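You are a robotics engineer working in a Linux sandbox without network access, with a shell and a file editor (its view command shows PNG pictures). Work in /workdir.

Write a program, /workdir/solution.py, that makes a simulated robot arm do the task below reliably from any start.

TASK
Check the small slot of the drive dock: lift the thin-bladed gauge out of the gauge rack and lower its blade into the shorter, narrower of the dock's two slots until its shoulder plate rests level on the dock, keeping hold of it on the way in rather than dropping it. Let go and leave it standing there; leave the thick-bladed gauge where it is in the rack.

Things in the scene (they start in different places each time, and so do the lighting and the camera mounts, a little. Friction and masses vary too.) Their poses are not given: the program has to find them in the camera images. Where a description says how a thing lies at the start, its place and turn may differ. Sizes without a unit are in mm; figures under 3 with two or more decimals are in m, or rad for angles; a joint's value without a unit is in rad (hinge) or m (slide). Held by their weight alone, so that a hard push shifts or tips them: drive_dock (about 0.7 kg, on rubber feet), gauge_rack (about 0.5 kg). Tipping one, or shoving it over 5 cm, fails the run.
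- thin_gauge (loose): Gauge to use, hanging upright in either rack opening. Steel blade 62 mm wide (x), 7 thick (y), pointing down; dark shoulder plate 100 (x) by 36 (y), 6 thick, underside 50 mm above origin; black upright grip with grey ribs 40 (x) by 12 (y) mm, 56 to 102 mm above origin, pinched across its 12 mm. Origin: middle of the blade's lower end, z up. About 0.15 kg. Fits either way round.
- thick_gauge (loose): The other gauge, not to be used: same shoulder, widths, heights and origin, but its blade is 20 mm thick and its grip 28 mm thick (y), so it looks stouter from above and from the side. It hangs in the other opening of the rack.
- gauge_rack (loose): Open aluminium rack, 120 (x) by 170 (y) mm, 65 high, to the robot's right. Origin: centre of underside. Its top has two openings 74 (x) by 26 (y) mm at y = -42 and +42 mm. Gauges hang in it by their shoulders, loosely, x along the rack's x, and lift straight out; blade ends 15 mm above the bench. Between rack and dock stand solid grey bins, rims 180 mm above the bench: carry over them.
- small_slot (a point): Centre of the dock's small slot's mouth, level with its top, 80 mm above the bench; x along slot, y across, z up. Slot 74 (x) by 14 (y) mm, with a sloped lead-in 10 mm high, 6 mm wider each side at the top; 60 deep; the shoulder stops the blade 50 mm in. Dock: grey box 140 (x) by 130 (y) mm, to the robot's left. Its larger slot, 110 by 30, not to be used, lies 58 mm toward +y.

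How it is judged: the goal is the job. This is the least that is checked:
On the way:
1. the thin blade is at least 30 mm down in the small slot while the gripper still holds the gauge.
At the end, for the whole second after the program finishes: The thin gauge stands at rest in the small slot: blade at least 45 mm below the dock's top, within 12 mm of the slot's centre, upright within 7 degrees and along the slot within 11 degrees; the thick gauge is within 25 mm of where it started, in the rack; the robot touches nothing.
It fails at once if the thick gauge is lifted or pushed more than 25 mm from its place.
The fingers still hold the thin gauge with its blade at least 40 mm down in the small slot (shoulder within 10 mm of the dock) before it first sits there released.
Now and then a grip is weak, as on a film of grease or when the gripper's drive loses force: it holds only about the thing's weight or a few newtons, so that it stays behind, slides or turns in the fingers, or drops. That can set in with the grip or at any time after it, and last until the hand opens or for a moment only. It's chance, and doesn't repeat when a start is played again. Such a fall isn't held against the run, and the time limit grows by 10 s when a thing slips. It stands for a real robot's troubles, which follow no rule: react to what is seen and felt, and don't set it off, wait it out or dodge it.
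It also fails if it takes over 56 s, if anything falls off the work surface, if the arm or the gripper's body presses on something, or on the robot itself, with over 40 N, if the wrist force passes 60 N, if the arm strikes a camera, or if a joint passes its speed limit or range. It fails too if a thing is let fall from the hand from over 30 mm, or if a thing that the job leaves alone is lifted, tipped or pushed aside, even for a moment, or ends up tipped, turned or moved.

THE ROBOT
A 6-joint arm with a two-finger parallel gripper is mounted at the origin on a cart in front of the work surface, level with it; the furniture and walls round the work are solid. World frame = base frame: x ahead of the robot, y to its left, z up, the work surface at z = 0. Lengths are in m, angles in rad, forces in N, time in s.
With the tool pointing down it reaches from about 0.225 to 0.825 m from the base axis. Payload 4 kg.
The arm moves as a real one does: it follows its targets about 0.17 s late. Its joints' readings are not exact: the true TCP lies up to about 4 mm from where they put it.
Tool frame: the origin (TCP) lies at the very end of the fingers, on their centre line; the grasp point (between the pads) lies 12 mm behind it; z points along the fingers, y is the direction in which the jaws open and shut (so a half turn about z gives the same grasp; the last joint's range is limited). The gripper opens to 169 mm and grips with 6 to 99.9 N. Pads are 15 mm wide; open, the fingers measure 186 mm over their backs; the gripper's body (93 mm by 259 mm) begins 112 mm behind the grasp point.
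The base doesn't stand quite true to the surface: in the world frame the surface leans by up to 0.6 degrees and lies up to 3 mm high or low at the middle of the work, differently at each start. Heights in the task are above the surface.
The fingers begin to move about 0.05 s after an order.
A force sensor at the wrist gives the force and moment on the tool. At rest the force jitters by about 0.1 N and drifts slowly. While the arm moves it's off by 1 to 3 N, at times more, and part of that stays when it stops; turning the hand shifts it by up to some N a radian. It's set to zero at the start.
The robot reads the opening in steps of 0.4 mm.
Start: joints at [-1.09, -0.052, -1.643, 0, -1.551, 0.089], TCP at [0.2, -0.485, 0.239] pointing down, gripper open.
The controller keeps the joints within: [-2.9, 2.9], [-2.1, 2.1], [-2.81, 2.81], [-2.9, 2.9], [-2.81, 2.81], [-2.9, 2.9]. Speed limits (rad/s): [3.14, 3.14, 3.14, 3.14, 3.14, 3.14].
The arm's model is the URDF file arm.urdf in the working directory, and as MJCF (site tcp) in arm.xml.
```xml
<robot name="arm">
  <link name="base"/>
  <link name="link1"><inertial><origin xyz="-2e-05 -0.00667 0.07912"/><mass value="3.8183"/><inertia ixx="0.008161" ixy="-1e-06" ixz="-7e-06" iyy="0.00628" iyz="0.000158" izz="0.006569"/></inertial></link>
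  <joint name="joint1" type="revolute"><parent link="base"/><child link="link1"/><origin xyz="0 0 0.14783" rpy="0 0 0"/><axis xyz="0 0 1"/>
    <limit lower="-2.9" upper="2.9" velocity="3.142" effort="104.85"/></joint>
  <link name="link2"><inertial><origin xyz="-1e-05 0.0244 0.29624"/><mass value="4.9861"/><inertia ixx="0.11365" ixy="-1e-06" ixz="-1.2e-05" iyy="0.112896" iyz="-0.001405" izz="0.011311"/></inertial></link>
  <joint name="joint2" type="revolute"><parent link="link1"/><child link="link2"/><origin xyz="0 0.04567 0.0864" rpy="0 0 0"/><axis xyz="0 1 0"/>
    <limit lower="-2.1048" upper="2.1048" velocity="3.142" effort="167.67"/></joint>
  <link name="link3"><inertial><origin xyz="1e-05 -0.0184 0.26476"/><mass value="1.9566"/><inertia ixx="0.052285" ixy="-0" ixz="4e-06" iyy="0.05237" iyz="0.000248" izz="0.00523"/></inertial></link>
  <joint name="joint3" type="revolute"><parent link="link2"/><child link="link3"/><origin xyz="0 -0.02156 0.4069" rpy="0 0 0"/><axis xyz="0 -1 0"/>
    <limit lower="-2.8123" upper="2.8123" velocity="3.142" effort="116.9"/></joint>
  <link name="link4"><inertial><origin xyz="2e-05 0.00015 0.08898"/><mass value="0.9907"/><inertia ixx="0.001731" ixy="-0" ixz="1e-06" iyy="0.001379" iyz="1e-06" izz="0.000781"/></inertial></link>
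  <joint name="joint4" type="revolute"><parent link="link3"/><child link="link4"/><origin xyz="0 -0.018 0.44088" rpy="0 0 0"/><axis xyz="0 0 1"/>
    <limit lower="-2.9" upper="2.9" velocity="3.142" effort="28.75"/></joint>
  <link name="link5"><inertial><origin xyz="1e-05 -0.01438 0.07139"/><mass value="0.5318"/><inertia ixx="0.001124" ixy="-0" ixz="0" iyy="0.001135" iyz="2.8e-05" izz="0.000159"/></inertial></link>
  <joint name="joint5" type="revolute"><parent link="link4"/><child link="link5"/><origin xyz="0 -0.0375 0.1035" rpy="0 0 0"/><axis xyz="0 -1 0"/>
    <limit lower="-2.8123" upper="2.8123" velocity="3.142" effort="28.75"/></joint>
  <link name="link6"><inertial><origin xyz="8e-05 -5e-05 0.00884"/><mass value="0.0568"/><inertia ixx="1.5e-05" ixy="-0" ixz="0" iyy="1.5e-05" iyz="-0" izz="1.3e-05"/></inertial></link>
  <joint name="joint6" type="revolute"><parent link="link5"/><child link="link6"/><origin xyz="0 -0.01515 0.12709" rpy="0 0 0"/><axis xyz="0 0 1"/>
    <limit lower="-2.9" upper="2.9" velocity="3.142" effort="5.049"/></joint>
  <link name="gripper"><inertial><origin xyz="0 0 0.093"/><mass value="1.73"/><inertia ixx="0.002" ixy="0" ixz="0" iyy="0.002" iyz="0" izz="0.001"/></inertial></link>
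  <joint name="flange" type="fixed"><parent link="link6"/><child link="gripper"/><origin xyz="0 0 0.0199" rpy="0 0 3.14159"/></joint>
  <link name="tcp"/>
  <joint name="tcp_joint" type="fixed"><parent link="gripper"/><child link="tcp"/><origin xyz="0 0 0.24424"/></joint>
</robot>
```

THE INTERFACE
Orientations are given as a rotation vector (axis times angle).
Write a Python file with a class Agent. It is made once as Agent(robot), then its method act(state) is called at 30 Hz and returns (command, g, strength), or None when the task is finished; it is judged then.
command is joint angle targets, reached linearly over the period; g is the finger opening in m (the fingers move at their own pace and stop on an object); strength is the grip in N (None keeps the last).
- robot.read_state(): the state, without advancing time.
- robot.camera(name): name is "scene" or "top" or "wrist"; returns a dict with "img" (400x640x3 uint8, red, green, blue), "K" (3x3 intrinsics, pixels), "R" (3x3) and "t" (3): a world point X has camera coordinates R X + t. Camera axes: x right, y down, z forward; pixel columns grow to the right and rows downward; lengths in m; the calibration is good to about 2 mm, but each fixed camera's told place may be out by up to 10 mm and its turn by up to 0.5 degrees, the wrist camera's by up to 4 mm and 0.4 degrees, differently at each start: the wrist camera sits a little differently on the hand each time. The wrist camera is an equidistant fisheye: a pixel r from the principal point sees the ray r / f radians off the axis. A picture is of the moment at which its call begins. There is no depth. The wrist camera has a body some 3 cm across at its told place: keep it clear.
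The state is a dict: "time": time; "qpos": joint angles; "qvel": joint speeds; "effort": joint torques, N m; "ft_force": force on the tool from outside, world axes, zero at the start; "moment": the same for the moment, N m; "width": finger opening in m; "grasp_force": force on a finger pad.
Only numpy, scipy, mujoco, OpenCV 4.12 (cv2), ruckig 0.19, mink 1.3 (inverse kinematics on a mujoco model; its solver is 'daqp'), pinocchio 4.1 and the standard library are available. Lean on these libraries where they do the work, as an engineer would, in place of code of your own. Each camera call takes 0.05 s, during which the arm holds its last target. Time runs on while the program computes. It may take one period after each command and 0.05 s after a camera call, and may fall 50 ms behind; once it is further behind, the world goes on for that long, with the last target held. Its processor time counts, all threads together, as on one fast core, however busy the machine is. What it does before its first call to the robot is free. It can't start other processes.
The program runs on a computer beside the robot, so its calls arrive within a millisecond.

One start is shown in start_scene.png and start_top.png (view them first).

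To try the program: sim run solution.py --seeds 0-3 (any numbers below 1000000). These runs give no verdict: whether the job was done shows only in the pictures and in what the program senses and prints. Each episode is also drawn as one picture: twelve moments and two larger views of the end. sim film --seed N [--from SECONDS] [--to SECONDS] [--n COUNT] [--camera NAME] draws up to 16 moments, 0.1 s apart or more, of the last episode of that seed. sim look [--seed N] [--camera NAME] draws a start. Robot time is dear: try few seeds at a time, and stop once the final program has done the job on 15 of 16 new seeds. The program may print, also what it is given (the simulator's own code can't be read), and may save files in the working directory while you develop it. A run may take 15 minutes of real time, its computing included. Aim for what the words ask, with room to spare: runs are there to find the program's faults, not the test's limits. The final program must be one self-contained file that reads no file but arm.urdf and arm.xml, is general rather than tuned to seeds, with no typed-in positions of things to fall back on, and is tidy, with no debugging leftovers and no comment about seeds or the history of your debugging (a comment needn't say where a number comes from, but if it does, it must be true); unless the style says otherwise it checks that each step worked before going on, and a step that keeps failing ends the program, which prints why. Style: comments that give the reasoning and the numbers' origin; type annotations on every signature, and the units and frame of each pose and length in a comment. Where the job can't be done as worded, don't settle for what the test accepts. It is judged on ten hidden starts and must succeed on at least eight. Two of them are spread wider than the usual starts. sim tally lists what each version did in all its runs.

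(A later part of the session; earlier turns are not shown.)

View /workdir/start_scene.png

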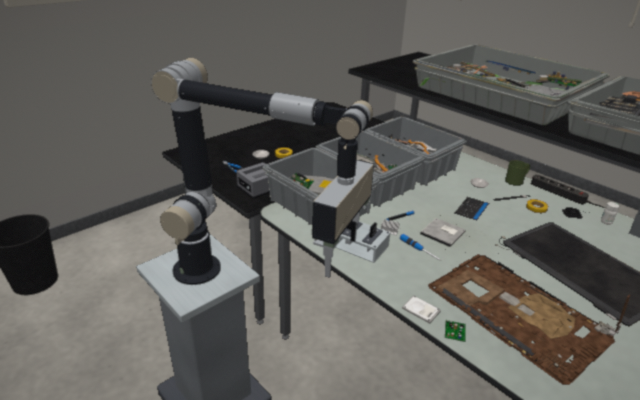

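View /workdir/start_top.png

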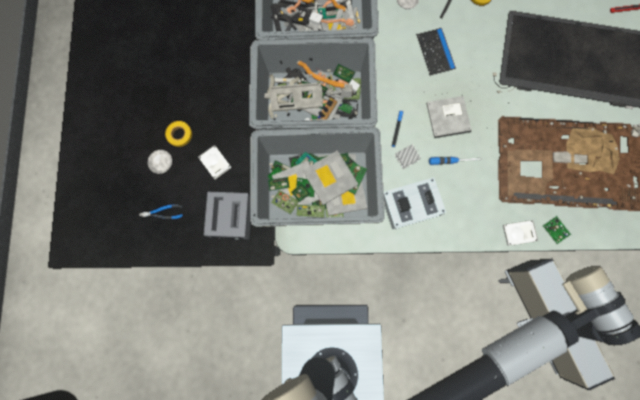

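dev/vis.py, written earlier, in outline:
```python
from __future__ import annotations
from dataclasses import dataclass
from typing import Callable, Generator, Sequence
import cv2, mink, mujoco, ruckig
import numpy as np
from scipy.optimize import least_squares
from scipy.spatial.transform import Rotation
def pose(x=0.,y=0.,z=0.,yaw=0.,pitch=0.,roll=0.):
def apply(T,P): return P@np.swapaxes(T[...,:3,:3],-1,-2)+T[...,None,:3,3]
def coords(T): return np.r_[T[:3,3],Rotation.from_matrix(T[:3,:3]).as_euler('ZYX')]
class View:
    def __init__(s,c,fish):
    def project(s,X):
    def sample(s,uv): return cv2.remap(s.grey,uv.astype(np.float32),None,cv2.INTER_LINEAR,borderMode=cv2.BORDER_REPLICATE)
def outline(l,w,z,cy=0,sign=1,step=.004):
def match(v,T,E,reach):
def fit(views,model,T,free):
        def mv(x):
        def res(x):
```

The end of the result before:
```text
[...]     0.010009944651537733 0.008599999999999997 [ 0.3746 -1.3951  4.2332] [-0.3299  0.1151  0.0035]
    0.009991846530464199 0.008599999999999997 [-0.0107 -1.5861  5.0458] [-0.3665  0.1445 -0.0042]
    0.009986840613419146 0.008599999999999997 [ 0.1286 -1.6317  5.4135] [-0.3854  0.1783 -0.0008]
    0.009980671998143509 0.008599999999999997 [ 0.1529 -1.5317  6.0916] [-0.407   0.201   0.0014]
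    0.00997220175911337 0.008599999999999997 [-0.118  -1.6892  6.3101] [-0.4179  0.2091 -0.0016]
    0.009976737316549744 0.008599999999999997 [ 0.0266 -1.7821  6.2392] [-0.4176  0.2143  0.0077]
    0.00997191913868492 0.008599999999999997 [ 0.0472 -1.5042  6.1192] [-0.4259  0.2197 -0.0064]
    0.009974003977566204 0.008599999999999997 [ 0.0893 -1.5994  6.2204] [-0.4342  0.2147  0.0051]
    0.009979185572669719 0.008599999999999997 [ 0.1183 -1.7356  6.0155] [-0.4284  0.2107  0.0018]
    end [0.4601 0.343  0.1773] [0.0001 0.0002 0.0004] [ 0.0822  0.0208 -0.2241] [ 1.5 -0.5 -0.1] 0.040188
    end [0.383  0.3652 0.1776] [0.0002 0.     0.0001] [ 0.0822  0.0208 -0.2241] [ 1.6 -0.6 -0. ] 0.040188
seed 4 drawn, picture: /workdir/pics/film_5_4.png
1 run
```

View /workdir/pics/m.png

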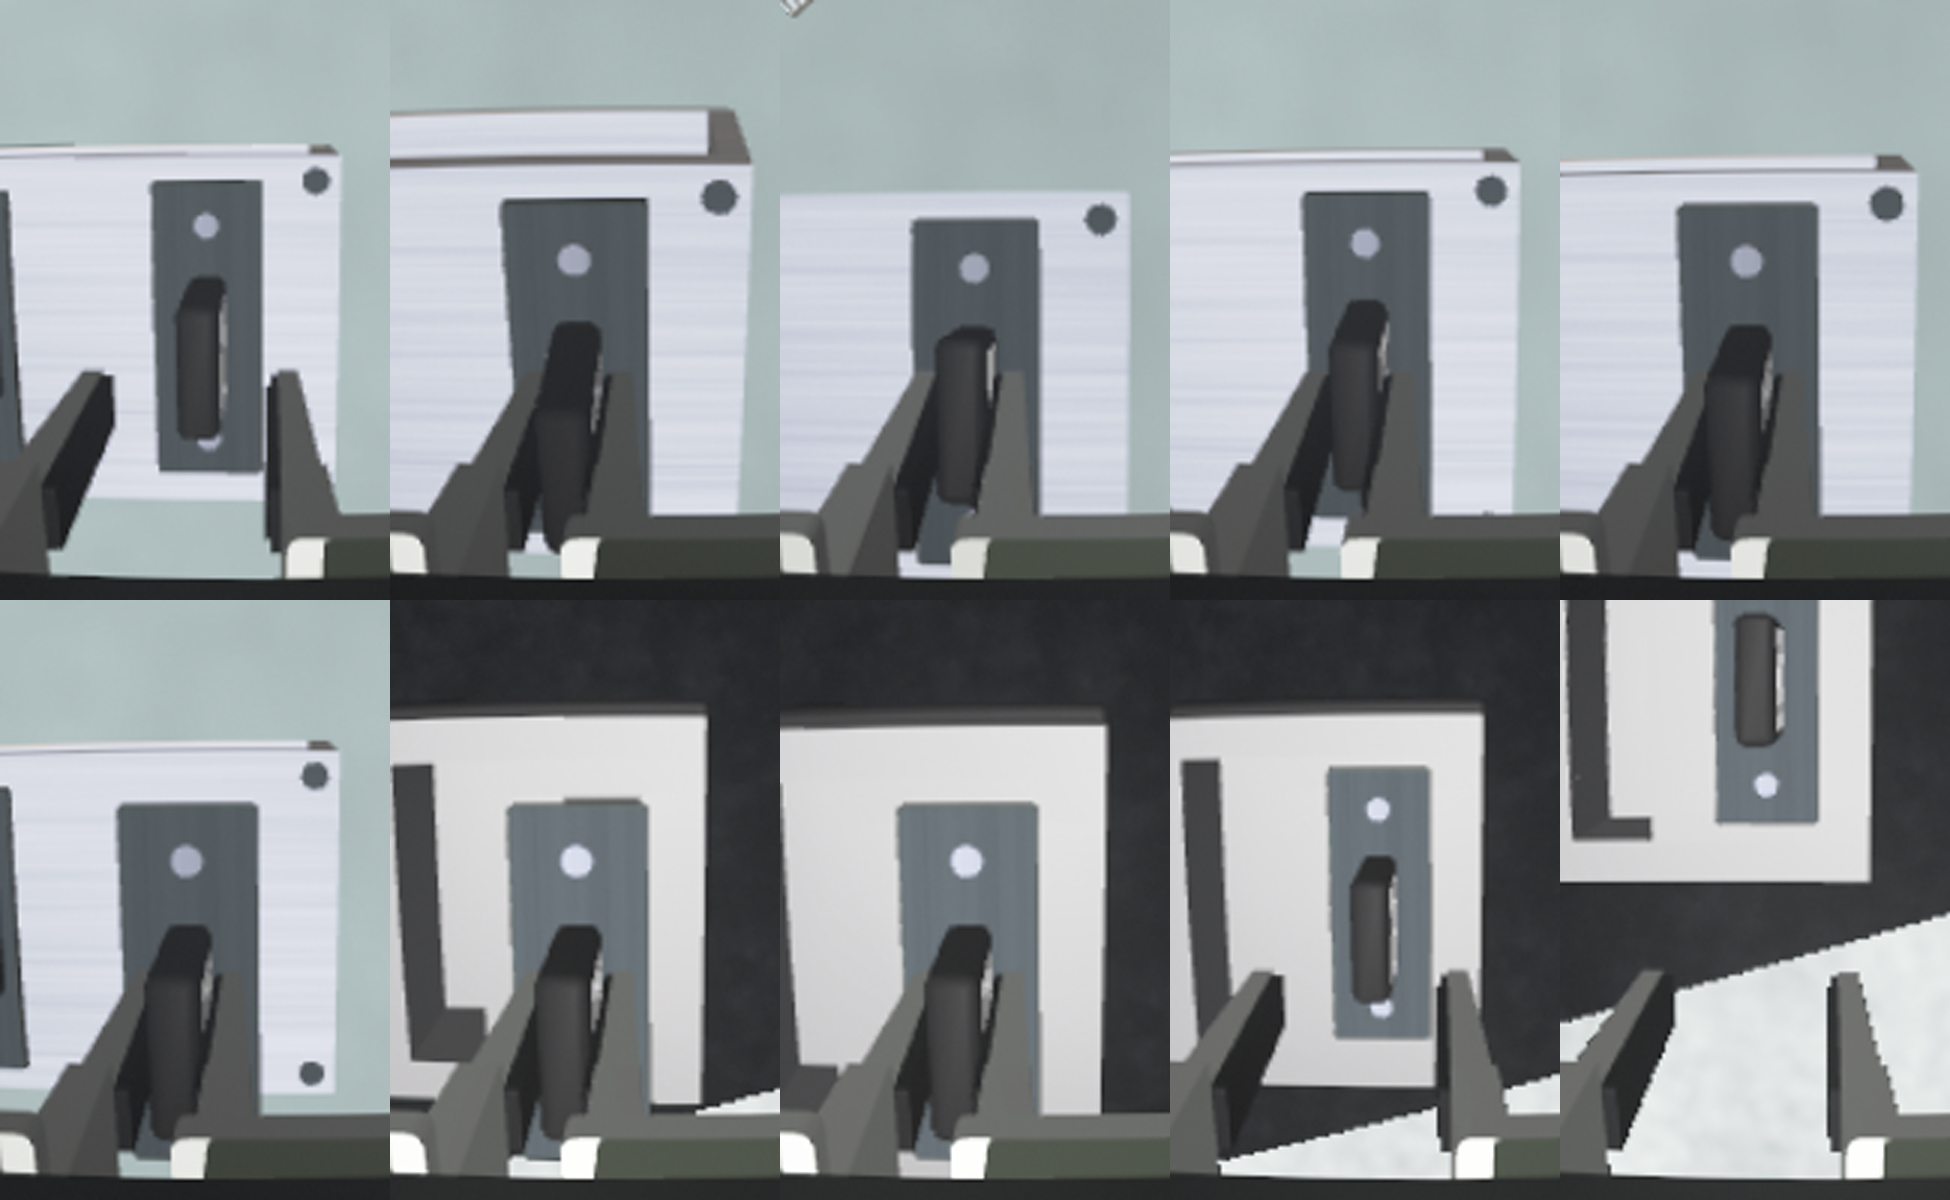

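```bash
cd /workdir; cat > dev/t2.py <<'E'
from vis import *
import pickle,glob,time
np.set_printoptions(precision=4,suppress=True,linewidth=160)
def dot(x,r=.004):
    a=np.linspace(0,2*np.pi,12,endpoint=False);n=np.c_[np.cos(a),np.sin(a),0*a];return np.hstack([n*r+[x,0,.056],-n])
for f in sorted(glob.glob('dev/v_*')):
    D,K,L=pickle.load(open(f,'rb'));V=[View(c,True) for c in L[3:]]
    for gam in (1,2.2):
      for v in V:v.grey=255*(v.grey/255)**gam
      T,s,m=fit([V[4]],lambda T,v:outline(.14,.13,0,sign=-1),pose(D[0],D[1],.08,D[2]),[0,1,2,3])
      print(gam,'dock z',np.array([fit([V[i]],lambda T,v:outline(.14,.13,0,sign=-1),T,[0,1,2,3])[0][2,3] for i in (4,5,6)]),np.array([fit([V[i]],lambda T,v:outline(.086,.026,0,-.03),T,[0,1,2,3])[0][2,3] for i in (4,5,6)]))
      for sg in(-1,1):
        T,s,m=fit([V[0]],plate,pose(K[0],K[1],.015,K[2])@pose(y=sg*.042),[0,1,2,3])
        T,s,m=fit([V[2]],plate,T,[0,1,2,3])
        P,uv,n=match(V[2],T,plate(T,V[2]),2);r=((uv-V[2].project(apply(T,P)))*n).sum(1)
        ds=[]
        for x in(-.035,.035):
            U=fit([V[2]],lambda T,v:dot(x),T,[0,1])[0];P2,uv2,n2=match(V[2],U,dot(x),2);ds.append([*(np.linalg.inv(T)@U)[:2,3]+[x,0],((uv2-V[2].project(apply(U,P2)))*n2).sum(1).mean()])
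        print('  z',T[2,3].round(4),'ends',np.median(r[abs(P[:,0])>.049]).round(2),'sides',np.median(r[abs(P[:,0])<.049]).round(2),np.ravel(ds))
D,K,L=pickle.load(open('dev/h.pk','rb'));G=pose(.5167,-.3008,.0135,-.1818)
for c in L[4:9]:
    v=View(c,True);xs=np.arange(-.028,.03,.002)
    print(v.sample(v.project(apply(G,np.c_[xs,0*xs,0*xs+.102]))[None]).astype(int))
E
python3 dev/t2.py
```

```text
1 dock z [0.0776 0.0771 0.0768] [0.0741 0.0753 0.075 ]
  z 0.0112 ends -0.03 sides -0.01 [-0.0362 -0.0002 -0.0148  0.0366 -0.0002  0.0584]
  z 0.0106 ends 0.06 sides -0.1 [-0.0364  0.0004 -0.0346  0.0366  0.0003  0.0203]
2.2 dock z [0.0746 0.0755 0.0756] [0.076  0.0766 0.076 ]
  z 0.0127 ends -0.09 sides 0.06 [-0.036  -0.0002  0.2095  0.0365 -0.0002  0.2571]
  z 0.0122 ends 0.03 sides -0.04 [-0.0361  0.0005  0.1206  0.0365  0.0004  0.2223]
1 dock z [0.0785 0.0778 0.0776] [0.0724 0.0741 0.0745]
  z 0.0094 ends -0.07 sides 0.1 [-0.0365  0.     -0.0758  0.0361 -0.0001  0.0142]
  z 0.0089 ends 0.02 sides -0.07 [-0.0366  0.0003 -0.0235  0.0363  0.0002 -0.055 ]
2.2 dock z [0.0761 0.0763 0.0765] [0.0751 0.0756 0.0755]
  z 0.0114 ends -0.17 sides 0.18 [-0.0361  0.      0.1347  0.0359 -0.      0.2164]
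  z 0.0107 ends -0.05 sides 0.03 [-0.0363  0.0003  0.1393  0.0361  0.0004  0.1058]
1 dock z [0.0793 0.0786 0.0783] [0.0758 0.077  0.077 ]
  z 0.0077 ends 0.01 sides 0.03 [-0.0364 -0.0001  0.0402  0.0362 -0.0002 -0.0091]
  z 0.0065 ends 0.27 sides -0.22 [-0.0365  0.0006 -0.001   0.0366  0.0005 -0.0274]
2.2 dock z [0.0761 0.077  0.0771] [0.0781 0.0786 0.0782]
  z 0.0094 ends -0.07 sides 0.1 [-0.0362 -0.0001  0.2139  0.036  -0.0003  0.1815]
  z 0.0087 ends 0.12 sides -0.07 [-0.0362  0.0005  0.1966  0.0363  0.0005  0.1477]
[[154  90  90  89 103  94  57  58  59  60  61  62  63  63  63  63  63  63  64  64  63  64  64  63  55  45  45  45  46]]
[[ 32 112 236 237 237 237 236 159  73  68  55  49  49  50  50  50  51  51  51  52  52  52  52  52  48  41  40  40  41]]
[[218 129  97  95  86  70  52  57  57  58  59  60  61  63  63  63  64  64  64  64  64  63  63  64  56  43  71  88  87]]
[[83 84 85 84 83 70 53 54 55 56 57 58 59 59 60 60 62 61 62 62 62 62 62 62 54 45 45 44 45]]
[[ 53 227 227 227 227 163  79  67  52  51  52  53  54  55  55  56  56  57  56  57  57  57  58  58  51  41  41  41  41]]
```

```bash
cd /workdir; cat > solution.py <<'E'
"""Stand the thin gauge in the small slot of the drive dock.

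The top camera finds rack and dock roughly; the wrist camera then measures them by
fitting their known edges. The same camera measures the gauge in the fingers, so its
mounting error cancels between blade and slot, and a slip is seen and allowed for.

Units are m, rad, s and N throughout. A pose is a 4x4 matrix, in the world (base)
frame unless its comment says otherwise. Gauge, rack and slot frames are those of the
task. The "hand" frame is the tool frame given a half turn about x: origin at the
TCP, x toward the wrist camera, z up the fingers. A hand that holds an upright gauge
therefore has the gauge's axes.
"""

from typing import Any, Callable, Generator, Optional, Sequence

import cv2
import mink
import mujoco
import numpy as np
import ruckig
from scipy.optimize import least_squares
from scipy.spatial.transform import Rotation

cv2.setNumThreads(1)  # The time of all threads is charged, so more gain nothing.

Array = np.ndarray
Steps = Generator[None, None, Any]  # A routine that yields once per control period.

PERIOD = 1 / 30  # s
X, Y, Z, YAW, PITCH, ROLL = range(6)  # Order of pose coordinates.
TOOL_TO_HAND = np.diag([1.0, -1.0, -1.0, 1.0])

# Sizes from the task, m; pairs are (x, y). Gauge heights are above the blade's end.
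PLATE = (0.100, 0.036)
PLATE_BOTTOM, PLATE_TOP, GRIP_TOP = 0.050, 0.056, 0.102
GRIP = (0.040, 0.012)
RACK, RACK_TOP, RACK_OPENING_Y = (0.120, 0.170), 0.065, 0.042
DOCK, DOCK_TOP = (0.140, 0.130), 0.080
MOUTH = (0.086, 0.026)  # The small slot with its lead-in.
LARGE_SLOT, LARGE_SLOT_Y = (0.110, 0.030), 0.058
BIN_RIM = 0.180
# Sizes measured in wrist pictures, m.
DOCK_CENTRE_Y = 0.030  # Slot frame.
SCREW_X, SCREW_RADIUS = 0.036, 0.004  # Bright screw heads on the plate, gauge frame.

# TCP height in the gauge frame, m. So deep a grasp leaves 38 mm of grip to slide on,
# yet the fingertips clear the plate by 8 mm and the gripper's body the bins by 23 mm.
GRASP_HEIGHT = 0.064
OPENING = 0.040  # m: 14 mm spare on each side of the grip, well short of the other gauge.
STRENGTH = 60.0  # N: 40 times the gauge's weight.
# World z of the TCP over the bins, m: even a gauge that has slid to the very
# fingertips clears the rims by 15 mm.
TRAVEL_HEIGHT = BIN_RIM + GRIP_TOP + 0.015
# Hand position for measuring, m, from the middle of a thing's top: the camera is then
# nearly overhead, and the fingers are out of the way and above the bins' rims.
SURVEY_OFFSET = (-0.060, 0.0, 0.135)
BUMP_FORCE = 12.0  # N: four times the sensor's error in motion.
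SEAT_FORCE = 4.0  # N: the gauge's weight (1.5 N) and a light press.
MIN_SUPPORT = 0.6  # Share of a model's edge points that a fit must find in the picture.
ATTEMPTS = 4


class StepFailed(Exception):
    """A step's check did not pass; the message says why."""


# ---------------------------------------------------------------- geometry


def pose(x: float = 0.0, y: float = 0.0, z: float = 0.0,
         yaw: float = 0.0, pitch: float = 0.0, roll: float = 0.0) -> Array:
    """Pose from a position (m) and z-y-x Euler angles (rad)."""
    matrix = np.eye(4)
    matrix[:3, :3] = Rotation.from_euler("ZYX", [yaw, pitch, roll]).as_matrix()
    matrix[:3, 3] = x, y, z
    return matrix


def coords(matrix: Array) -> Array:
    """The inverse of pose(): (x, y, z, yaw, pitch, roll) in m and rad."""
    return np.r_[matrix[:3, 3], Rotation.from_matrix(matrix[:3, :3]).as_euler("ZYX")]


def relative(frame: Array, other: Array) -> Array:
    """Pose of `other` in `frame`; both are given in one common frame."""
    return np.linalg.inv(frame) @ other


def transform(matrix: Array, points: Array) -> Array:
    """Points (n, 3; m) of a body in the parent frame of its pose, or stack of poses."""
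    return points @ np.swapaxes(matrix[..., :3, :3], -1, -2) + matrix[..., None, :3, 3]


def facing_out(frame: Array) -> Array:
    """A world pose or its half turn about z, whichever has x away from the base.

    Gauge, rack and slot are the same either way round; this choice keeps the last
    joint in the middle half of its range.
    """
    return frame if frame[:2, 0] @ frame[:2, 3] >= 0 else frame @ pose(yaw=np.pi)


# ---------------------------------------------------------------- vision


class View:
    """One calibrated picture."""

    def __init__(self, shot: dict, fisheye: bool) -> None:
        self.grey = cv2.cvtColor(shot["img"], cv2.COLOR_RGB2GRAY).astype(np.float32) / 255
        self.K, self.R, self.t = (np.asarray(shot[key]) for key in "KRt")
        self.fisheye = fisheye
        self.eye = -self.R.T @ self.t  # Camera position, world, m.

    def project(self, points: Array) -> Array:
        """Pixels (..., 2) of world points (..., 3; m)."""
        local = points @ self.R.T + self.t
        if self.fisheye:
            radius = np.maximum(np.hypot(local[..., 0], local[..., 1]), 1e-9)
            scale = np.arctan2(radius, local[..., 2]) / radius
        else:
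            scale = 1 / local[..., 2]
        return local[..., :2] * scale[..., None] * np.diag(self.K)[:2] + self.K[:2, 2]

    def sample(self, pixels: Array) -> Array:
        """Grey values, 0 to 1, at pixels (rows, columns, 2)."""
        return cv2.remap(self.grey, pixels.astype(np.float32), None, cv2.INTER_LINEAR,
                         borderMode=cv2.BORDER_REPLICATE)

    def eye_in(self, body: Array) -> Array:
        """Camera position (m) in the frame of a body with the given world pose."""
        return body[:3, :3].T @ (self.eye - body[:3, 3])


# How a thing looks from above: rectangles (centre y in m, size in m, grey value),
# painted in order. Matching is normalised, so the greys need only be roughly right.
Pattern = Sequence[tuple[float, tuple[float, float], float]]
DOCK_PATTERN: Pattern = (  # Slot frame; begins with a 10 mm margin of dark bench.
    (DOCK_CENTRE_Y, (0.160, 0.150), 0.1), (DOCK_CENTRE_Y, DOCK, 0.6),
    (0.0, (0.080, 0.020), 0.2), (LARGE_SLOT_Y, LARGE_SLOT, 0.2))
RACK_PATTERN: Pattern = (  # Rack frame: a margin of pale bench, top, plates, grips.
    (0.0, (0.130, 0.180), 0.7), (0.0, RACK, 0.85),
    (-RACK_OPENING_Y, PLATE, 0.25), (RACK_OPENING_Y, PLATE, 0.25),
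    (-RACK_OPENING_Y, (0.040, 0.030), 0.05), (RACK_OPENING_Y, (0.040, 0.030), 0.05))
PLATE_PATTERN: Pattern = ((0.0, (0.116, 0.052), 0.8), (0.0, PLATE, 0.3))  # Gauge frame.


def match_pattern(view: View, pattern: Pattern, around: Array, reach: float,
                  turn: float, cell: float) -> tuple[Array, float]:
    """World pose and correlation of the pattern's best match in the xy plane of `around`.

    The search covers +-reach (m) and +-turn (rad), on a grid of `cell` (m).
    """
    def grid(half: float) -> Array:
        """Points (m) of a square of half-width `half` (m) in the frame `around`."""
        ticks = np.arange(-round(half / cell), round(half / cell) + 1) * cell
        return np.stack(np.meshgrid(ticks, ticks, [0.0], indexing="ij"), -1)[:, :, 0]

    radius = np.hypot(*pattern[0][1]) / 2 + abs(pattern[0][0])
    plane = view.sample(view.project(transform(around, grid(reach + radius))))
    patch = grid(radius)
    best, best_score = around, -1.0
    for yaw in np.arange(-turn, turn + 1e-6, 0.1):  # Edge fits make up the last 0.05 rad.
        local = transform(pose(yaw=-yaw), patch)
        template = np.zeros(patch.shape[:2], np.float32)
        for centre_y, (length, width), grey in pattern:
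            template[(abs(local[..., 0]) < length / 2)
                     & (abs(local[..., 1] - centre_y) < width / 2)] = grey
        scores = cv2.matchTemplate(plane, template, cv2.TM_CCOEFF_NORMED,
                                   mask=(template > 0).astype(np.float32))
        scores[~(abs(scores) <= 1)] = 0  # A featureless patch divides by zero.
        if scores.max() > best_score:
            index = np.array(np.unravel_index(scores.argmax(), scores.shape))
            x, y = (index - len(scores) // 2) * cell
            best, best_score = around @ pose(x, y, yaw=yaw), float(scores.max())
    return best, best_score


# An edge model is an (n, 6) array in a body's frame: points (m) on its edges, and
# level unit vectors across the edges, from the dark side to the bright side. It is
# made for a camera position (m) in the same frame.
EdgeModel = Callable[[Array], Array]


def outline(size: tuple[float, float], z: float, centre_y: float = 0.0,
            bright: bool = False) -> Array:
    """Edges of a level rectangle (m, body frame), every 3 mm and short of the corners."""
    rows = []
    for axis in (X, Y):
        half = size[1 - axis] / 2 - 0.003
        for outward in (np.eye(3)[axis], -np.eye(3)[axis]):
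            for along in np.linspace(-half, half, round(2 * half / 0.003) + 1):
                point = outward * size[axis] / 2 + along * np.eye(3)[1 - axis]
                rows.append(np.r_[point + (0, centre_y, z), -outward if bright else outward])
    return np.array(rows)


def dock_edges(_eye: Array) -> Array:
    """The dock's top against the dark bench, slot frame."""
    return outline(DOCK, 0.0, DOCK_CENTRE_Y, bright=True)


def mouth_edges(_eye: Array) -> Array:
    """The rim of the small slot's lead-in, slot frame."""
    return outline(MOUTH, 0.0)


def plate_edges(eye: Array) -> Array:
    """The plate's silhouette, gauge frame: where a side shows, it is the lower edge."""
    edges = outline(PLATE, PLATE_TOP)
    edges[((eye - edges[:, :3]) * edges[:, 3:]).sum(1) > 0, Z] = PLATE_BOTTOM
    return edges


def held_edges(eye: Array) -> Array:
    """What the fingers leave in view of a held gauge, gauge frame.

    That is the plate's front part with its screw, and the foot and top of the grip's
    front face. Parallax between these last two shows a turn in the fingers.
    """
    plate = plate_edges(eye)
    angles = np.linspace(0, 2 * np.pi, 12, endpoint=False)
    rays = np.c_[np.cos(angles), np.sin(angles), np.zeros(12)]
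    screw = np.c_[SCREW_RADIUS * rays + (SCREW_X, 0, PLATE_TOP), -rays]
    grip = [(GRIP[X] / 2, y, z, sign, 0, 0) for z, sign in ((PLATE_TOP, 1), (GRIP_TOP, -1))
            for y in np.linspace(-0.003, 0.003, 8)]
    return np.vstack([plate[plate[:, X] > 0.012], screw, grip])


def find_edges(view: View, body: Array, edges: Array,
               reach: float) -> tuple[Array, Array, Array]:
    """Look across each edge of a body at a world pose, up to `reach` pixels each way.

    Returns the points found (m, body frame), their pixels and their picture normals.
    """
    points = edges[:, :3]
    pixels = view.project(transform(body, points))
    ahead = points + 0.001 * np.cross(edges[:, 3:], (0, 0, 1))
    tangents = view.project(transform(body, ahead)) - pixels
    normals = tangents[:, ::-1] * (1, -1) / np.linalg.norm(tangents, axis=1, keepdims=True)
    step = 0.25  # pixels
    offsets = np.arange(-reach - 1, reach + 1 + step, step)
    # With the picture's gamma left in, edges lean to their dark side, which puts
    # ranges out by about 2 mm.
    light = view.sample(pixels[:, None] + offsets[:, None] * normals[:, None]) ** 2.2
    rise = cv2.GaussianBlur(light[:, 6:] - light[:, :-6], (5, 1), 1.2)
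    rows, peak = np.arange(len(points)), rise[:, 1:-1].argmax(1) + 1
    before, top, after = (rise[rows, peak + shift] for shift in (-1, 0, 1))
    found = (top > 0.12 * light[rows, peak + 3]) & (top >= np.maximum(before, after))
    vertex = 0.5 * (before - after) / np.minimum(before - 2 * top + after, -1e-9)
    pixels += (offsets[peak + 3] + step * vertex)[:, None] * normals
    return points[found], pixels[found], normals[found]


def fit_edges(view: View, model: EdgeModel, body: Array, free: Sequence[int] = (X, Y, Z, YAW),
              reaches: Sequence[float] = (6, 3, 2)) -> tuple[Array, float]:
    """Refine a world pose along the body's `free` coordinates, in passes of `reaches` pixels.

    Returns it with its support: the share of edge points met to within a pixel.
    """
    basis = np.eye(6)[list(free)]

    def misses(change: Array) -> Array:
        """Distances (pixels) from the edges found, after a change (m, rad; body frame)."""
        seen = view.project(transform(body @ pose(*change @ basis), points))
        return ((seen - pixels) * normals).sum(1)

    for reach in reaches:
        edges = model(view.eye_in(body))
        points, pixels, normals = find_edges(view, body, edges, reach)
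        if len(points) < len(edges) / 3:
            return body, 0.0
        fit = least_squares(misses, np.zeros(len(free)), loss="cauchy", f_scale=reach / 5,
                            x_scale=basis @ np.repeat([0.001, 0.02], 3), max_nfev=15)
        body = body @ pose(*fit.x @ basis)
    return body, float((abs(fit.fun) < 1).sum() / len(edges))


def find_roughly(view: View, pattern: Pattern, side: int, height: float, name: str) -> Array:
    """World pose of a top face at z = `height` (m), left (+1) or right (-1) of the robot."""
    # The square searched spans the arm's reach on that side.
    found, score = match_pattern(view, pattern, pose(0.52, side * 0.38, height),
                                 reach=0.3, turn=np.pi, cell=0.003)
    if score < 0.5:  # True matches score 0.8 to 0.9.
        raise StepFailed(f"the top camera does not see the {name}")
    return found


def measure_slot(view: View, guess: Array) -> Array:
    """World pose of the small slot, from a guess good to 40 mm either way round."""
    rough, _ = match_pattern(view, DOCK_PATTERN[:2], guess, reach=0.04, turn=0.2, cell=0.002)
    dock, support = fit_edges(view, dock_edges, rough, reaches=(10, 5, 2))
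    # The outline is the same after a half turn; only the right way has the small mouth.
    ways = (dock, dock @ pose(y=2 * DOCK_CENTRE_Y, yaw=np.pi))
    mouths = [fit_edges(view, mouth_edges, way, (X, Y), (2,))[1] for way in ways]
    if support < MIN_SUPPORT or max(mouths) < 0.45:  # Slopes facing the light may not show.
        raise StepFailed("the wrist camera cannot make out the small slot")
    return ways[int(np.argmax(mouths))]


def measure_gauge(view: View, guess: Array) -> Optional[Array]:
    """World pose of an upright gauge within 15 mm of a guessed one, if one is there."""
    rough, _ = match_pattern(view, PLATE_PATTERN, guess @ pose(z=PLATE_TOP),
                             reach=0.015, turn=0.3, cell=0.001)
    gauge, support = fit_edges(view, plate_edges, rough @ pose(z=-PLATE_TOP))
    return gauge if support >= MIN_SUPPORT else None


def thinness(view: View, gauge: Array) -> float:
    """Brightness just beyond a thin grip's far edge over that of the grip's top.

    Beside a thin grip (gauge at this world pose) the paler plate shows, so the ratio
    is well over 1. A thick grip's top goes on there, so it is about 1.
    """
    away = -np.sign(view.eye_in(gauge)[Y])
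    points = np.array([[(x, away * y, GRIP_TOP) for x in np.linspace(-0.012, 0.012, 9)]
                       for y in (0.003, 0.0105)])
    top, beyond = view.sample(view.project(transform(gauge, points))).mean(1)
    return float(beyond / top)


def measure_thin_gauge(view: View, guess: Array) -> Array:
    """World pose of the thin gauge, from a guess (good to 40 mm) of the rack top's."""
    rack, _ = match_pattern(view, RACK_PATTERN, guess, reach=0.04, turn=0.2, cell=0.002)
    gauges = [measure_gauge(view, rack @ pose(y=y, z=-PLATE_BOTTOM))
              for y in (-RACK_OPENING_Y, RACK_OPENING_Y)]
    if any(gauge is None for gauge in gauges):
        raise StepFailed("the wrist camera does not see two gauges in the rack")
    ratios = [thinness(view, gauge) for gauge in gauges]
    if max(ratios) < 1.15 * min(ratios):
        raise StepFailed("the two gauges cannot be told apart")
    return gauges[int(np.argmax(ratios))]


def measure_slip(view: View, expected: Array) -> Optional[Array]:
    """World pose of the held gauge, given the one it would have if it had not slipped.

    Flat pads leave it free in x, z and pitch only, so all of those can be tried.
    """
    # Turning about the screw keeps what is in view in place, so the steps can be coarse.
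    pivot = pose(x=SCREW_X, z=PLATE_TOP)
    shifts = np.array([(x, 0, z) for x in np.arange(-0.018, 0.019, 0.0015)
                       for z in np.arange(-0.048, 0.017, 0.004)])
    turns = np.array([pivot @ pose(pitch=pitch) @ np.linalg.inv(pivot)
                      for pitch in np.arange(-0.4, 0.41, 0.04)])
    trials = np.repeat(turns[:, None], len(shifts), 1)
    trials[..., :3, 3] += shifts
    trials = expected @ trials.reshape(-1, 4, 4)
    edges = held_edges(view.eye_in(expected))[::2]
    bright, dark = (view.sample(view.project(transform(trials, edges[:, :3] + d * edges[:, 3:])))
                    for d in (0.001, -0.001))
    # Contrast is capped so that the faint edges on the grip count as much as the others.
    scores = np.clip((bright - dark) / (bright + dark + 0.01), -0.15, 0.15).mean(1)
    gauge, support = fit_edges(view, held_edges, trials[scores.argmax()], (X, Z, PITCH), (3, 2))
    return gauge if support >= MIN_SUPPORT else None


def is_seated(gauge: Array, slot: Array) -> bool:
    """Whether the shoulder rests level on the dock over the slot (world poses).

    The bounds are the blade's play in the slot plus 3 to 4 mm for measuring.
    """
    error = coords(relative(slot, gauge @ pose(z=PLATE_BOTTOM)))
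    return bool(np.all(abs(error) < (0.009, 0.007, 0.004, 0.15, 0.07, 0.07)))


# ---------------------------------------------------------------- motion


class Arm:
    """Jerk-limited motion of the hand, and the command that goes with it."""

    def __init__(self) -> None:
        model = mujoco.MjModel.from_xml_path("arm.xml")
        self.commanded, self.measured = mink.Configuration(model), mink.Configuration(model)
        self.task = mink.FrameTask("tcp", "site", position_cost=1.0, orientation_cost=0.3)
        self.limits = [mink.ConfigurationLimit(model), mink.VelocityLimit(
            model, {f"joint{i}": 2.5 for i in range(1, 7)})]  # rad/s: 80 % of the limit.
        self.planner = ruckig.Ruckig(6, PERIOD)
        self.plan, self.planned = ruckig.InputParameter(6), ruckig.OutputParameter(6)
        self.plan.synchronization = ruckig.Synchronization.Phase  # Straight lines.
        self.state: dict = {}
        self.opening = OPENING  # Ordered finger opening, m.

    def sense(self, state: dict) -> None:
        """Take in the robot's state; the first one is where motion starts from."""
        first = not self.state
        self.state = state
        self.measured.update(np.array(state["qpos"]))
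        if first:
            self.commanded.update(self.measured.q)
            self.plan.current_position = coords(self.hand())

    def hand(self) -> Array:
        """World pose of the hand by the joint readings."""
        return self.measured.get_transform_frame_to_world("tcp", "site").as_matrix() @ TOOL_TO_HAND

    def force(self) -> Array:
        """Force on the tool, N, world axes."""
        return np.array(self.state["ft_force"])

    def command(self) -> tuple[Array, float, float]:
        """Joint targets (rad) for the planned hand pose, opening (m) and grip (N)."""
        self.task.set_target(mink.SE3.from_matrix(pose(*self.plan.current_position) @ TOOL_TO_HAND))
        for _ in range(2):
            speeds = mink.solve_ik(self.commanded, [self.task], PERIOD / 2, "daqp",
                                   damping=1e-6, limits=self.limits)
            self.commanded.integrate_inplace(speeds, PERIOD / 2)
        return self.commanded.q, self.opening, STRENGTH

    def wait(self, seconds: float = 0.3) -> Steps:
        """Hold still; by default for the arm's 0.17 s lag and a little settling."""
        for _ in range(round(seconds / PERIOD)):
            yield

    def move(self, target: Array, speed: float = 0.5, blend: float = 0.0,
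             stop_force: float = BUMP_FORCE) -> Steps:
        """Move the hand to a world pose at up to `speed` (m/s); True if it met something.

        With `blend` (m) it returns that far from the target, still moving, so that the
        next move rounds the corner. It stops if the force changes by `stop_force` (N).
        """
        goal = coords(target)
        self.plan.target_position = goal
        # m, then rad. At 1 m/s^2 the load on the grip is a tenth more than the weight.
        self.plan.max_velocity = [speed] * 3 + [1.2] * 3
        self.plan.max_acceleration = [1.0] * 3 + [3.0] * 3
        self.plan.max_jerk = [6.0] * 3 + [20.0] * 3
        start_force = self.force()
        while True:
            result = self.planner.update(self.plan, self.planned)
            self.planned.pass_to_input(self.plan)
            yield
            if np.linalg.norm(self.force() - start_force) > stop_force:
                # The target runs ahead of the arm: take it back, or the push would grow.
                self.plan.current_position = coords(self.hand())
                self.plan.current_velocity = self.plan.current_acceleration = [0.0] * 6
                yield from self.wait()
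                return True
            left = np.linalg.norm(goal[:3] - self.plan.current_position[:3])
            if result != ruckig.Result.Working or left < blend:
                return False

    def go(self, target: Array, speed: float = 0.5, blend: float = 0.0) -> Steps:
        """As move(), along a way that should be free."""
        if (yield from self.move(target, speed, blend)):
            raise StepFailed("the hand met something on its way")

    def travel(self, target: Array) -> Steps:
        """Go up, over the bins and down to a world pose of the hand, and settle."""
        for end in (pose(*self.plan.current_position), target.copy()):
            end[Z, 3] = max(end[Z, 3], TRAVEL_HEIGHT)
            yield from self.go(end, blend=0.02)
        yield from self.go(target)
        yield from self.wait()

    def set_fingers(self, opening: float) -> Steps:
        """Order an opening (m); the fingers take about 0.25 s for the 28 mm used here."""
        self.opening = opening
        yield from self.wait(0.45)


# ---------------------------------------------------------------- the job


class Agent:
    """Runs the job as one routine, a control period at a time."""

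    def __init__(self, robot: Any) -> None:
        self.robot = robot
        self.arm = Arm()
        self.hold = pose(z=-GRASP_HEIGHT)  # Last measured pose of the gauge, hand frame.
        self.job = self.run()

    def act(self, state: dict) -> Optional[tuple[Array, float, float]]:
        """Joint targets (rad), finger opening (m) and grip (N), or None at the end."""
        self.arm.sense(state)
        try:
            next(self.job)
        except StopIteration:
            self.report("done: the thin gauge stands in the small slot")
            return None
        except StepFailed as failure:
            self.report(f"giving up: {failure}")
            return None
        return self.arm.command()

    def report(self, message: str) -> None:
        """Print a message with the robot's time."""
        print(f"{self.arm.state['time']:5.1f} s  {message}")

    def look(self, camera: str = "wrist") -> View:
        """Take a picture."""
        return View(self.robot.camera(camera), fisheye=camera == "wrist")

    def run(self) -> Steps:
        """Measure the slot while the hand is empty, then bring the gauge to it."""
        top = self.look("top")
        slot = find_roughly(top, DOCK_PATTERN, 1, DOCK_TOP, "dock")
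        rack = facing_out(find_roughly(top, RACK_PATTERN, -1, RACK_TOP, "rack"))
        slot = facing_out((yield from self.survey(slot, measure_slot)))
        home = gauge = yield from self.survey(rack, measure_thin_gauge)
        for attempt in range(1, ATTEMPTS + 1):
            try:
                yield from self.grasp(gauge)
                yield from self.lift()
                yield from self.insert(slot)
                yield from self.release(slot)
                return
            except StepFailed as failure:
                if attempt == ATTEMPTS:
                    raise
                self.report(f"{failure}; trying again")
            gauge = yield from self.recover(home, slot)

    def survey(self, guess: Array, measure: Callable[[View, Array], Array]) -> Steps:
        """Return what `measure` finds from above a world pose; other viewpoints if it fails."""
        viewpoint = facing_out(guess) @ pose(*SURVEY_OFFSET)
        yield from self.arm.travel(viewpoint)
        for other in (pose(x=-0.03, z=0.02), pose(x=0.02, y=0.02, z=0.06)):
            try:
                return measure(self.look(), guess)
            except StepFailed as failure:
                self.report(f"{failure}; looking again")
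            yield from self.approach(viewpoint @ other)
        return measure(self.look(), guess)

    def approach(self, target: Array) -> Steps:
        """Bring the hand to rest at a world pose, over the bins if it is 70 mm or more aside."""
        if np.linalg.norm((target - self.arm.hand())[:2, 3]) < 0.07:
            yield from self.arm.go(target)
            yield from self.arm.wait()
        else:
            yield from self.arm.travel(target)

    def holding(self) -> bool:
        """Whether the fingers have shut on something as thick as the thin grip."""
        return abs(self.arm.state["width"] - GRIP[Y]) < 0.003

    def hand_for(self, gauge: Array) -> Array:
        """World pose of the hand that gives the held gauge this world pose."""
        return gauge @ np.linalg.inv(self.hold)

    def check_hold(self) -> bool:
        """Measure the gauge in the fingers; True if it has slipped since the last time."""
        if not self.holding():
            raise StepFailed("the gauge has left the fingers")
        expected = self.arm.hand() @ self.hold
        gauge = measure_slip(self.look(), expected)
        if gauge is None:
            raise StepFailed("the gauge cannot be made out in the fingers")
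        slip = coords(relative(expected, gauge))
        distance = np.linalg.norm(slip[:3])
        if distance < 0.003 and abs(slip[PITCH]) < 0.04:  # Within the fit's scatter.
            return False
        self.report(f"the gauge slipped {1000 * distance:.0f} mm "
                    f"and turned {np.degrees(slip[PITCH]):.0f} degrees")
        self.hold = relative(self.arm.hand(), gauge)
        return True

    def grasp(self, gauge: Array) -> Steps:
        """Pinch the grip of the gauge that stands at this world pose."""
        self.arm.opening = OPENING
        yield from self.approach(gauge @ pose(z=GRIP_TOP + 0.03))
        gauge = measure_gauge(self.look(), gauge)
        if gauge is None:
            raise StepFailed("the gauge is not under the hand")
        yield from self.arm.go(gauge @ pose(z=GRASP_HEIGHT), speed=0.08)
        yield from self.arm.wait(0.2)
        yield from self.arm.set_fingers(0.0)
        if not self.holding():
            raise StepFailed("the fingers did not shut on a thin grip")
        # The fingers have centred the gauge, so any y seen here is the camera's own
        # error, the same as went into the slot's measured place.
        hand = self.arm.hand()
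        gauge, support = fit_edges(self.look(), held_edges, hand @ pose(z=-GRASP_HEIGHT),
                                   (X, Y, Z), (9, 4, 2))
        if support < MIN_SUPPORT:
            raise StepFailed("the gauge does not sit squarely in the fingers")
        self.hold = relative(hand, gauge)

    def lift(self) -> Steps:
        """Draw the gauge out, checking that it comes along while 25 mm of blade is still in."""
        start = self.arm.hand()
        yield from self.arm.go(start @ pose(z=0.025), speed=0.1)
        yield from self.arm.wait()
        if self.check_hold():
            raise StepFailed("the grip is too weak to lift the gauge")
        yield from self.arm.go(start @ pose(z=0.1), blend=0.04)

    def insert(self, mouth: Array) -> Steps:
        """Carry the gauge to a slot (world pose of its mouth) and lower it in."""
        # The first stop leaves room for the 38 mm that the gauge can slide on the way.
        for clearance in (0.045, 0.008):
            yield from self.approach(self.hand_for(mouth @ pose(z=clearance)))
            slipped = self.check_hold()
        if slipped:
            yield from self.approach(self.hand_for(mouth @ pose(z=clearance)))
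        yield from self.seat(mouth)

    def seat(self, mouth: Array) -> Steps:
        """Lower the gauge until its shoulder is felt to rest on a mouth (world pose)."""
        seated = mouth @ pose(z=-PLATE_BOTTOM)
        touched = yield from self.arm.move(self.hand_for(seated @ pose(z=0.004)),
                                           speed=0.04, stop_force=1.5 * SEAT_FORCE)
        if not touched:
            # Going on 10 mm also seats a gauge that slides up in a weak grip: the
            # fingertips then come to bear on its plate.
            touched = yield from self.arm.move(self.hand_for(seated @ pose(z=-0.010)),
                                               speed=0.008, stop_force=SEAT_FORCE)
        if not touched:
            yield from self.arm.wait()
        self.check_hold()
        if not is_seated(self.arm.hand() @ self.hold, mouth):
            raise StepFailed("the shoulder did not come to rest level")

    def let_go(self) -> Steps:
        """Open, and rise until the fingertips are 30 mm over the grip."""
        yield from self.arm.set_fingers(OPENING)
        yield from self.approach(pose(z=GRIP_TOP - GRASP_HEIGHT + 0.03) @ self.arm.hand())

    def release(self, slot: Array) -> Steps:
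        """Let go, and see that the gauge stays seated in the slot (world pose)."""
        yield from self.let_go()
        gauge = measure_gauge(self.look(), slot @ pose(z=-PLATE_BOTTOM))
        if gauge is None or not is_seated(gauge, slot):
            raise StepFailed("the gauge is not seen standing in the slot")

    def recover(self, home: Array, slot: Array) -> Steps:
        """Free the hand and return the world pose of the gauge, ready for a new grasp.

        It is set down in, or looked for in, the nearer of its place in the rack
        (`home`, its world pose there) and the slot (world pose).
        """
        place = min((home, slot @ pose(z=-PLATE_BOTTOM)),
                    key=lambda spot: np.linalg.norm((spot - self.arm.hand())[:2, 3]))
        mouth = place @ pose(z=PLATE_BOTTOM)
        if self.holding():
            blade_in = relative(mouth, self.arm.hand() @ self.hold)[Z, 3] < -0.010
            yield from self.seat(mouth) if blade_in else self.insert(mouth)
        yield from self.let_go()
        yield from self.approach(place @ pose(z=GRIP_TOP + 0.03))
        gauge = measure_gauge(self.look(), place)
        if gauge is None:
            raise StepFailed("the gauge is lost")
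        return gauge
E
cat > dev/log.py <<'E'

import pickle as _pk, time as _tm
np.set_printoptions(precision=4,suppress=True,linewidth=170)
_fit=fit_edges
def fit_edges(v,m,b,*a,**k):
    r=_fit(v,m,b,*a,**k)
    if VERB: print('     fit',m.__name__,coords(r[0])[:5],round(r[1],2))
    return r
_th=thinness
def thinness(v,g):
    r=_th(v,g);print('     thin',round(r,2));return r
_ms=measure_slip
def measure_slip(v,e):
    r=_ms(v,e);print('     slip',None if r is None else coords(relative(e,r))[[0,2,4]]);return r
_A=Agent
class Agent(_A):
    def __init__(s,r):
        super().__init__(r);s.L=[];s.S=[]
    def look(s,camera='wrist'):
        c=s.robot.camera(camera);c.update(name=camera,hand=s.arm.hand(),time=s.arm.state['time']);s.L.append(c);return View(c,camera=='wrist')
    def act(s,st):
        r=super().act(st);s.S.append(np.r_[st['time'],coords(s.arm.hand()),st['ft_force'],st['width'],st['grasp_force'],s.arm.opening])
        if r is None:
            for n in('top','scene','wrist'):s.look(n)
            f=f'dev/r_{int(s.L[0]["img"].sum())%100000}.pk';print(f);_pk.dump((s.L,np.array(s.S)),open(f,'wb'))
        return r
E
(cat solution.py; echo VERB=1; cat dev/log.py) > dev/run.py; sim run dev/run.py --seeds 0-3
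```

```text
seed 0: stopped at 20.53 s: the force at the wrist passed 60 N (20.53 s, 1.04 s of it while the program computed)
  peaks (forces smoothed over 0.04 s; joint_speed as a share of its limit): {'wrist_N': 60.66, 'joint_speed': 0.52}
  printed:
         fit dock_edges [ 0.4543  0.3466  0.0818 -0.3287  0.    ] 1.0
         fit mouth_edges [ 0.4544  0.3465  0.0818 -0.3287  0.    ] 1.0
         fit mouth_edges [0.4856 0.3998 0.0818 2.8129 0.    ] 0.39
         fit plate_edges [ 0.5066 -0.3717  0.0158  0.4394  0.    ] 1.0
         fit plate_edges [ 0.4728 -0.2952  0.0163  0.4367  0.    ] 1.0
         thin 0.95
         thin 8.02
         fit plate_edges [ 0.4737 -0.2957  0.0161  0.4331  0.    ] 1.0
         fit held_edges [ 0.4744 -0.2965  0.0178  0.4333 -0.0004] 0.92
         fit held_edges [ 0.474  -0.2964  0.0425  0.4333  0.0029] 0.97
         slip [-0.0001  0.0002  0.0028]
     17.1 s  the gauge has left the fingers; trying again
         fit plate_edges [ 0.4352  0.36   -0.0863 -0.3283  0.    ] 0.87
seed 1: ran (24.27 s, 1.12 s of it while the program computed)
  peaks (forces smoothed over 0.04 s; joint_speed as a share of its limit): {'wrist_N': 4.83, 'joint_speed': 0.49}
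  printed:
         fit dock_edges [0.5354 0.4335 0.0754 0.3249 0.    ] 1.0
         fit mouth_edges [0.5355 0.4334 0.0754 0.3249 0.    ] 1.0
         fit mouth_edges [ 0.5414  0.4992  0.0754 -2.8167  0.    ] 0.39
         fit plate_edges [ 0.4964 -0.4545  0.0126 -0.3795  0.    ] 1.0
         fit plate_edges [ 0.5262 -0.3763  0.0137 -0.3829  0.    ] 0.84
         thin 1.54
         thin 0.98
         fit plate_edges [ 0.4965 -0.4554  0.0157 -0.3805  0.    ] 0.99
         fit held_edges [ 0.4969 -0.4529  0.0144 -0.3806 -0.0002] 0.9
         fit held_edges [ 0.4954 -0.4522  0.0401 -0.3806  0.0245] 1.0
         slip [-0.0013  0.0013  0.024 ]
         fit held_edges [0.5344 0.4333 0.1231 0.3262 0.0218] 0.98
         slip [-0.0011  0.0016  0.0226]
         fit held_edges [0.5342 0.4331 0.085  0.3248 0.0239] 0.89
         slip [-0.0013  0.0015  0.0239]
         fit held_edges [0.5347 0.4334 0.0292 0.3248 0.0218] 1.0
         slip [-0.0011  0.0019  0.0228]
         fit plate_edges [0.5358 0.4337 0.0271 0.3206 0.    ] 0.92
     22.8 s  done: the thin gauge stands in the small slot
    dev/r_97393.pk
seed 2: ran (27.97 s, 1.1 s of it while the program computed)
  peaks (forces smoothed over 0.04 s; joint_speed as a share of its limit): {'wrist_N': 9.91, 'joint_speed': 0.46}
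  printed:
         fit dock_edges [ 0.5543  0.3093  0.076  -0.2801  0.    ] 1.0
         fit mouth_edges [ 0.5544  0.3093  0.076  -0.2801  0.    ] 1.0
         fit mouth_edges [0.572  0.3671 0.076  2.8615 0.    ] 0.4
         fit plate_edges [ 0.4847 -0.3804  0.0104 -0.2447  0.    ] 0.85
         fit plate_edges [ 0.5058 -0.2994  0.0092 -0.2457  0.    ] 1.0
         thin 0.88
         thin 2.97
         fit plate_edges [ 0.5067 -0.2999  0.0109 -0.2485  0.    ] 1.0
         fit held_edges [ 0.506  -0.301   0.0116 -0.2487 -0.0006] 0.86
         fit held_edges [ 0.5078 -0.3013  0.035  -0.2486 -0.0401] 0.98
         slip [ 0.0022 -0.0011 -0.0405]
     11.8 s  the gauge slipped 2 mm and turned -2 degrees
     11.8 s  the grip is too weak to lift the gauge; trying again
         fit held_edges [ 0.5071 -0.3002  0.0124 -0.243  -0.0042] 1.0
         slip [ 0.0003  0.0003 -0.0021]
         fit plate_edges [ 0.5063 -0.3002  0.0093 -0.2409  0.    ] 1.0
         fit plate_edges [ 0.5067 -0.3003  0.0105 -0.242   0.    ] 1.0
         fit held_edges [ 0.5064 -0.3012  0.0123 -0.2438 -0.0007] 0.89
         fit held_edges [ 0.5076 -0.3013  0.0354 -0.2438 -0.0307] 1.0
         slip [ 0.0016 -0.0014 -0.031 ]
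         fit held_edges [ 0.5561  0.3093  0.1206 -0.2802 -0.0321] 0.95
         slip [ 0.0016 -0.0014 -0.0312]
         fit held_edges [ 0.5562  0.3088  0.0832 -0.2801 -0.0317] 1.0
         slip [ 0.0018 -0.0011 -0.0315]
         fit held_edges [ 0.5561  0.3087  0.0285 -0.2801 -0.0385] 0.98
         slip [ 0.002  -0.0019 -0.0387]
     25.7 s  the shoulder did not come to rest level; trying again
         fit held_edges [ 0.5561  0.3087  0.0285 -0.2801 -0.038 ] 1.0
         slip [ 0.002  -0.0019 -0.038 ]
     26.5 s  giving up: the shoulder did not come to rest level
    dev/r_20279.pk
seed 3: ran (23.09 s, 1.07 s of it while the program computed)
  peaks (forces smoothed over 0.04 s; joint_speed as a share of its limit): {'wrist_N': 9.09, 'joint_speed': 0.5}
  printed:
         fit dock_edges [0.5041 0.4238 0.0763 0.0674 0.    ] 1.0
         fit mouth_edges [0.504  0.424  0.0763 0.0674 0.    ] 1.0
         fit mouth_edges [ 0.4958  0.4838  0.0763 -3.0742  0.    ] 0.39
         fit plate_edges [ 0.5152 -0.4314  0.0113 -0.5477  0.    ] 1.0
         fit plate_edges [ 0.5572 -0.3588  0.0112 -0.5475  0.    ] 1.0
         thin 0.98
         thin 5.84
         fit plate_edges [ 0.5573 -0.3593  0.0107 -0.5511  0.    ] 0.93
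         fit held_edges [ 0.5577 -0.3596  0.0151 -0.5508 -0.0003] 0.92
         fit held_edges [ 0.5587 -0.3604  0.0378 -0.5514 -0.0262] 0.97
         slip [ 0.0014 -0.0017 -0.0261]
         fit held_edges [ 0.5055  0.4238  0.1201  0.0675 -0.023 ] 1.0
         slip [ 0.0009 -0.002  -0.0222]
         fit held_edges [ 0.5051  0.4241  0.0827  0.0675 -0.0229] 1.0
         slip [ 0.0011 -0.0017 -0.0229]
         fit held_edges [ 0.5048  0.4239  0.0289  0.0675 -0.0221] 1.0
         slip [ 0.001  -0.0017 -0.0224]
     20.8 s  the shoulder did not come to rest level; trying again
         fit held_edges [ 0.505   0.424   0.0287  0.0675 -0.0251] 1.0
         slip [ 0.0011 -0.0018 -0.0253]
     21.6 s  giving up: the shoulder did not come to rest level
    dev/r_64359.pk
seed 0 drawn, picture: /workdir/pics/film_9_0.png
seed 1 drawn, picture: /workdir/pics/film_9_1.png
seed 2 drawn, picture: /workdir/pics/film_9_2.png
seed 3 drawn, picture: /workdir/pics/film_9_3.png
4 run
```

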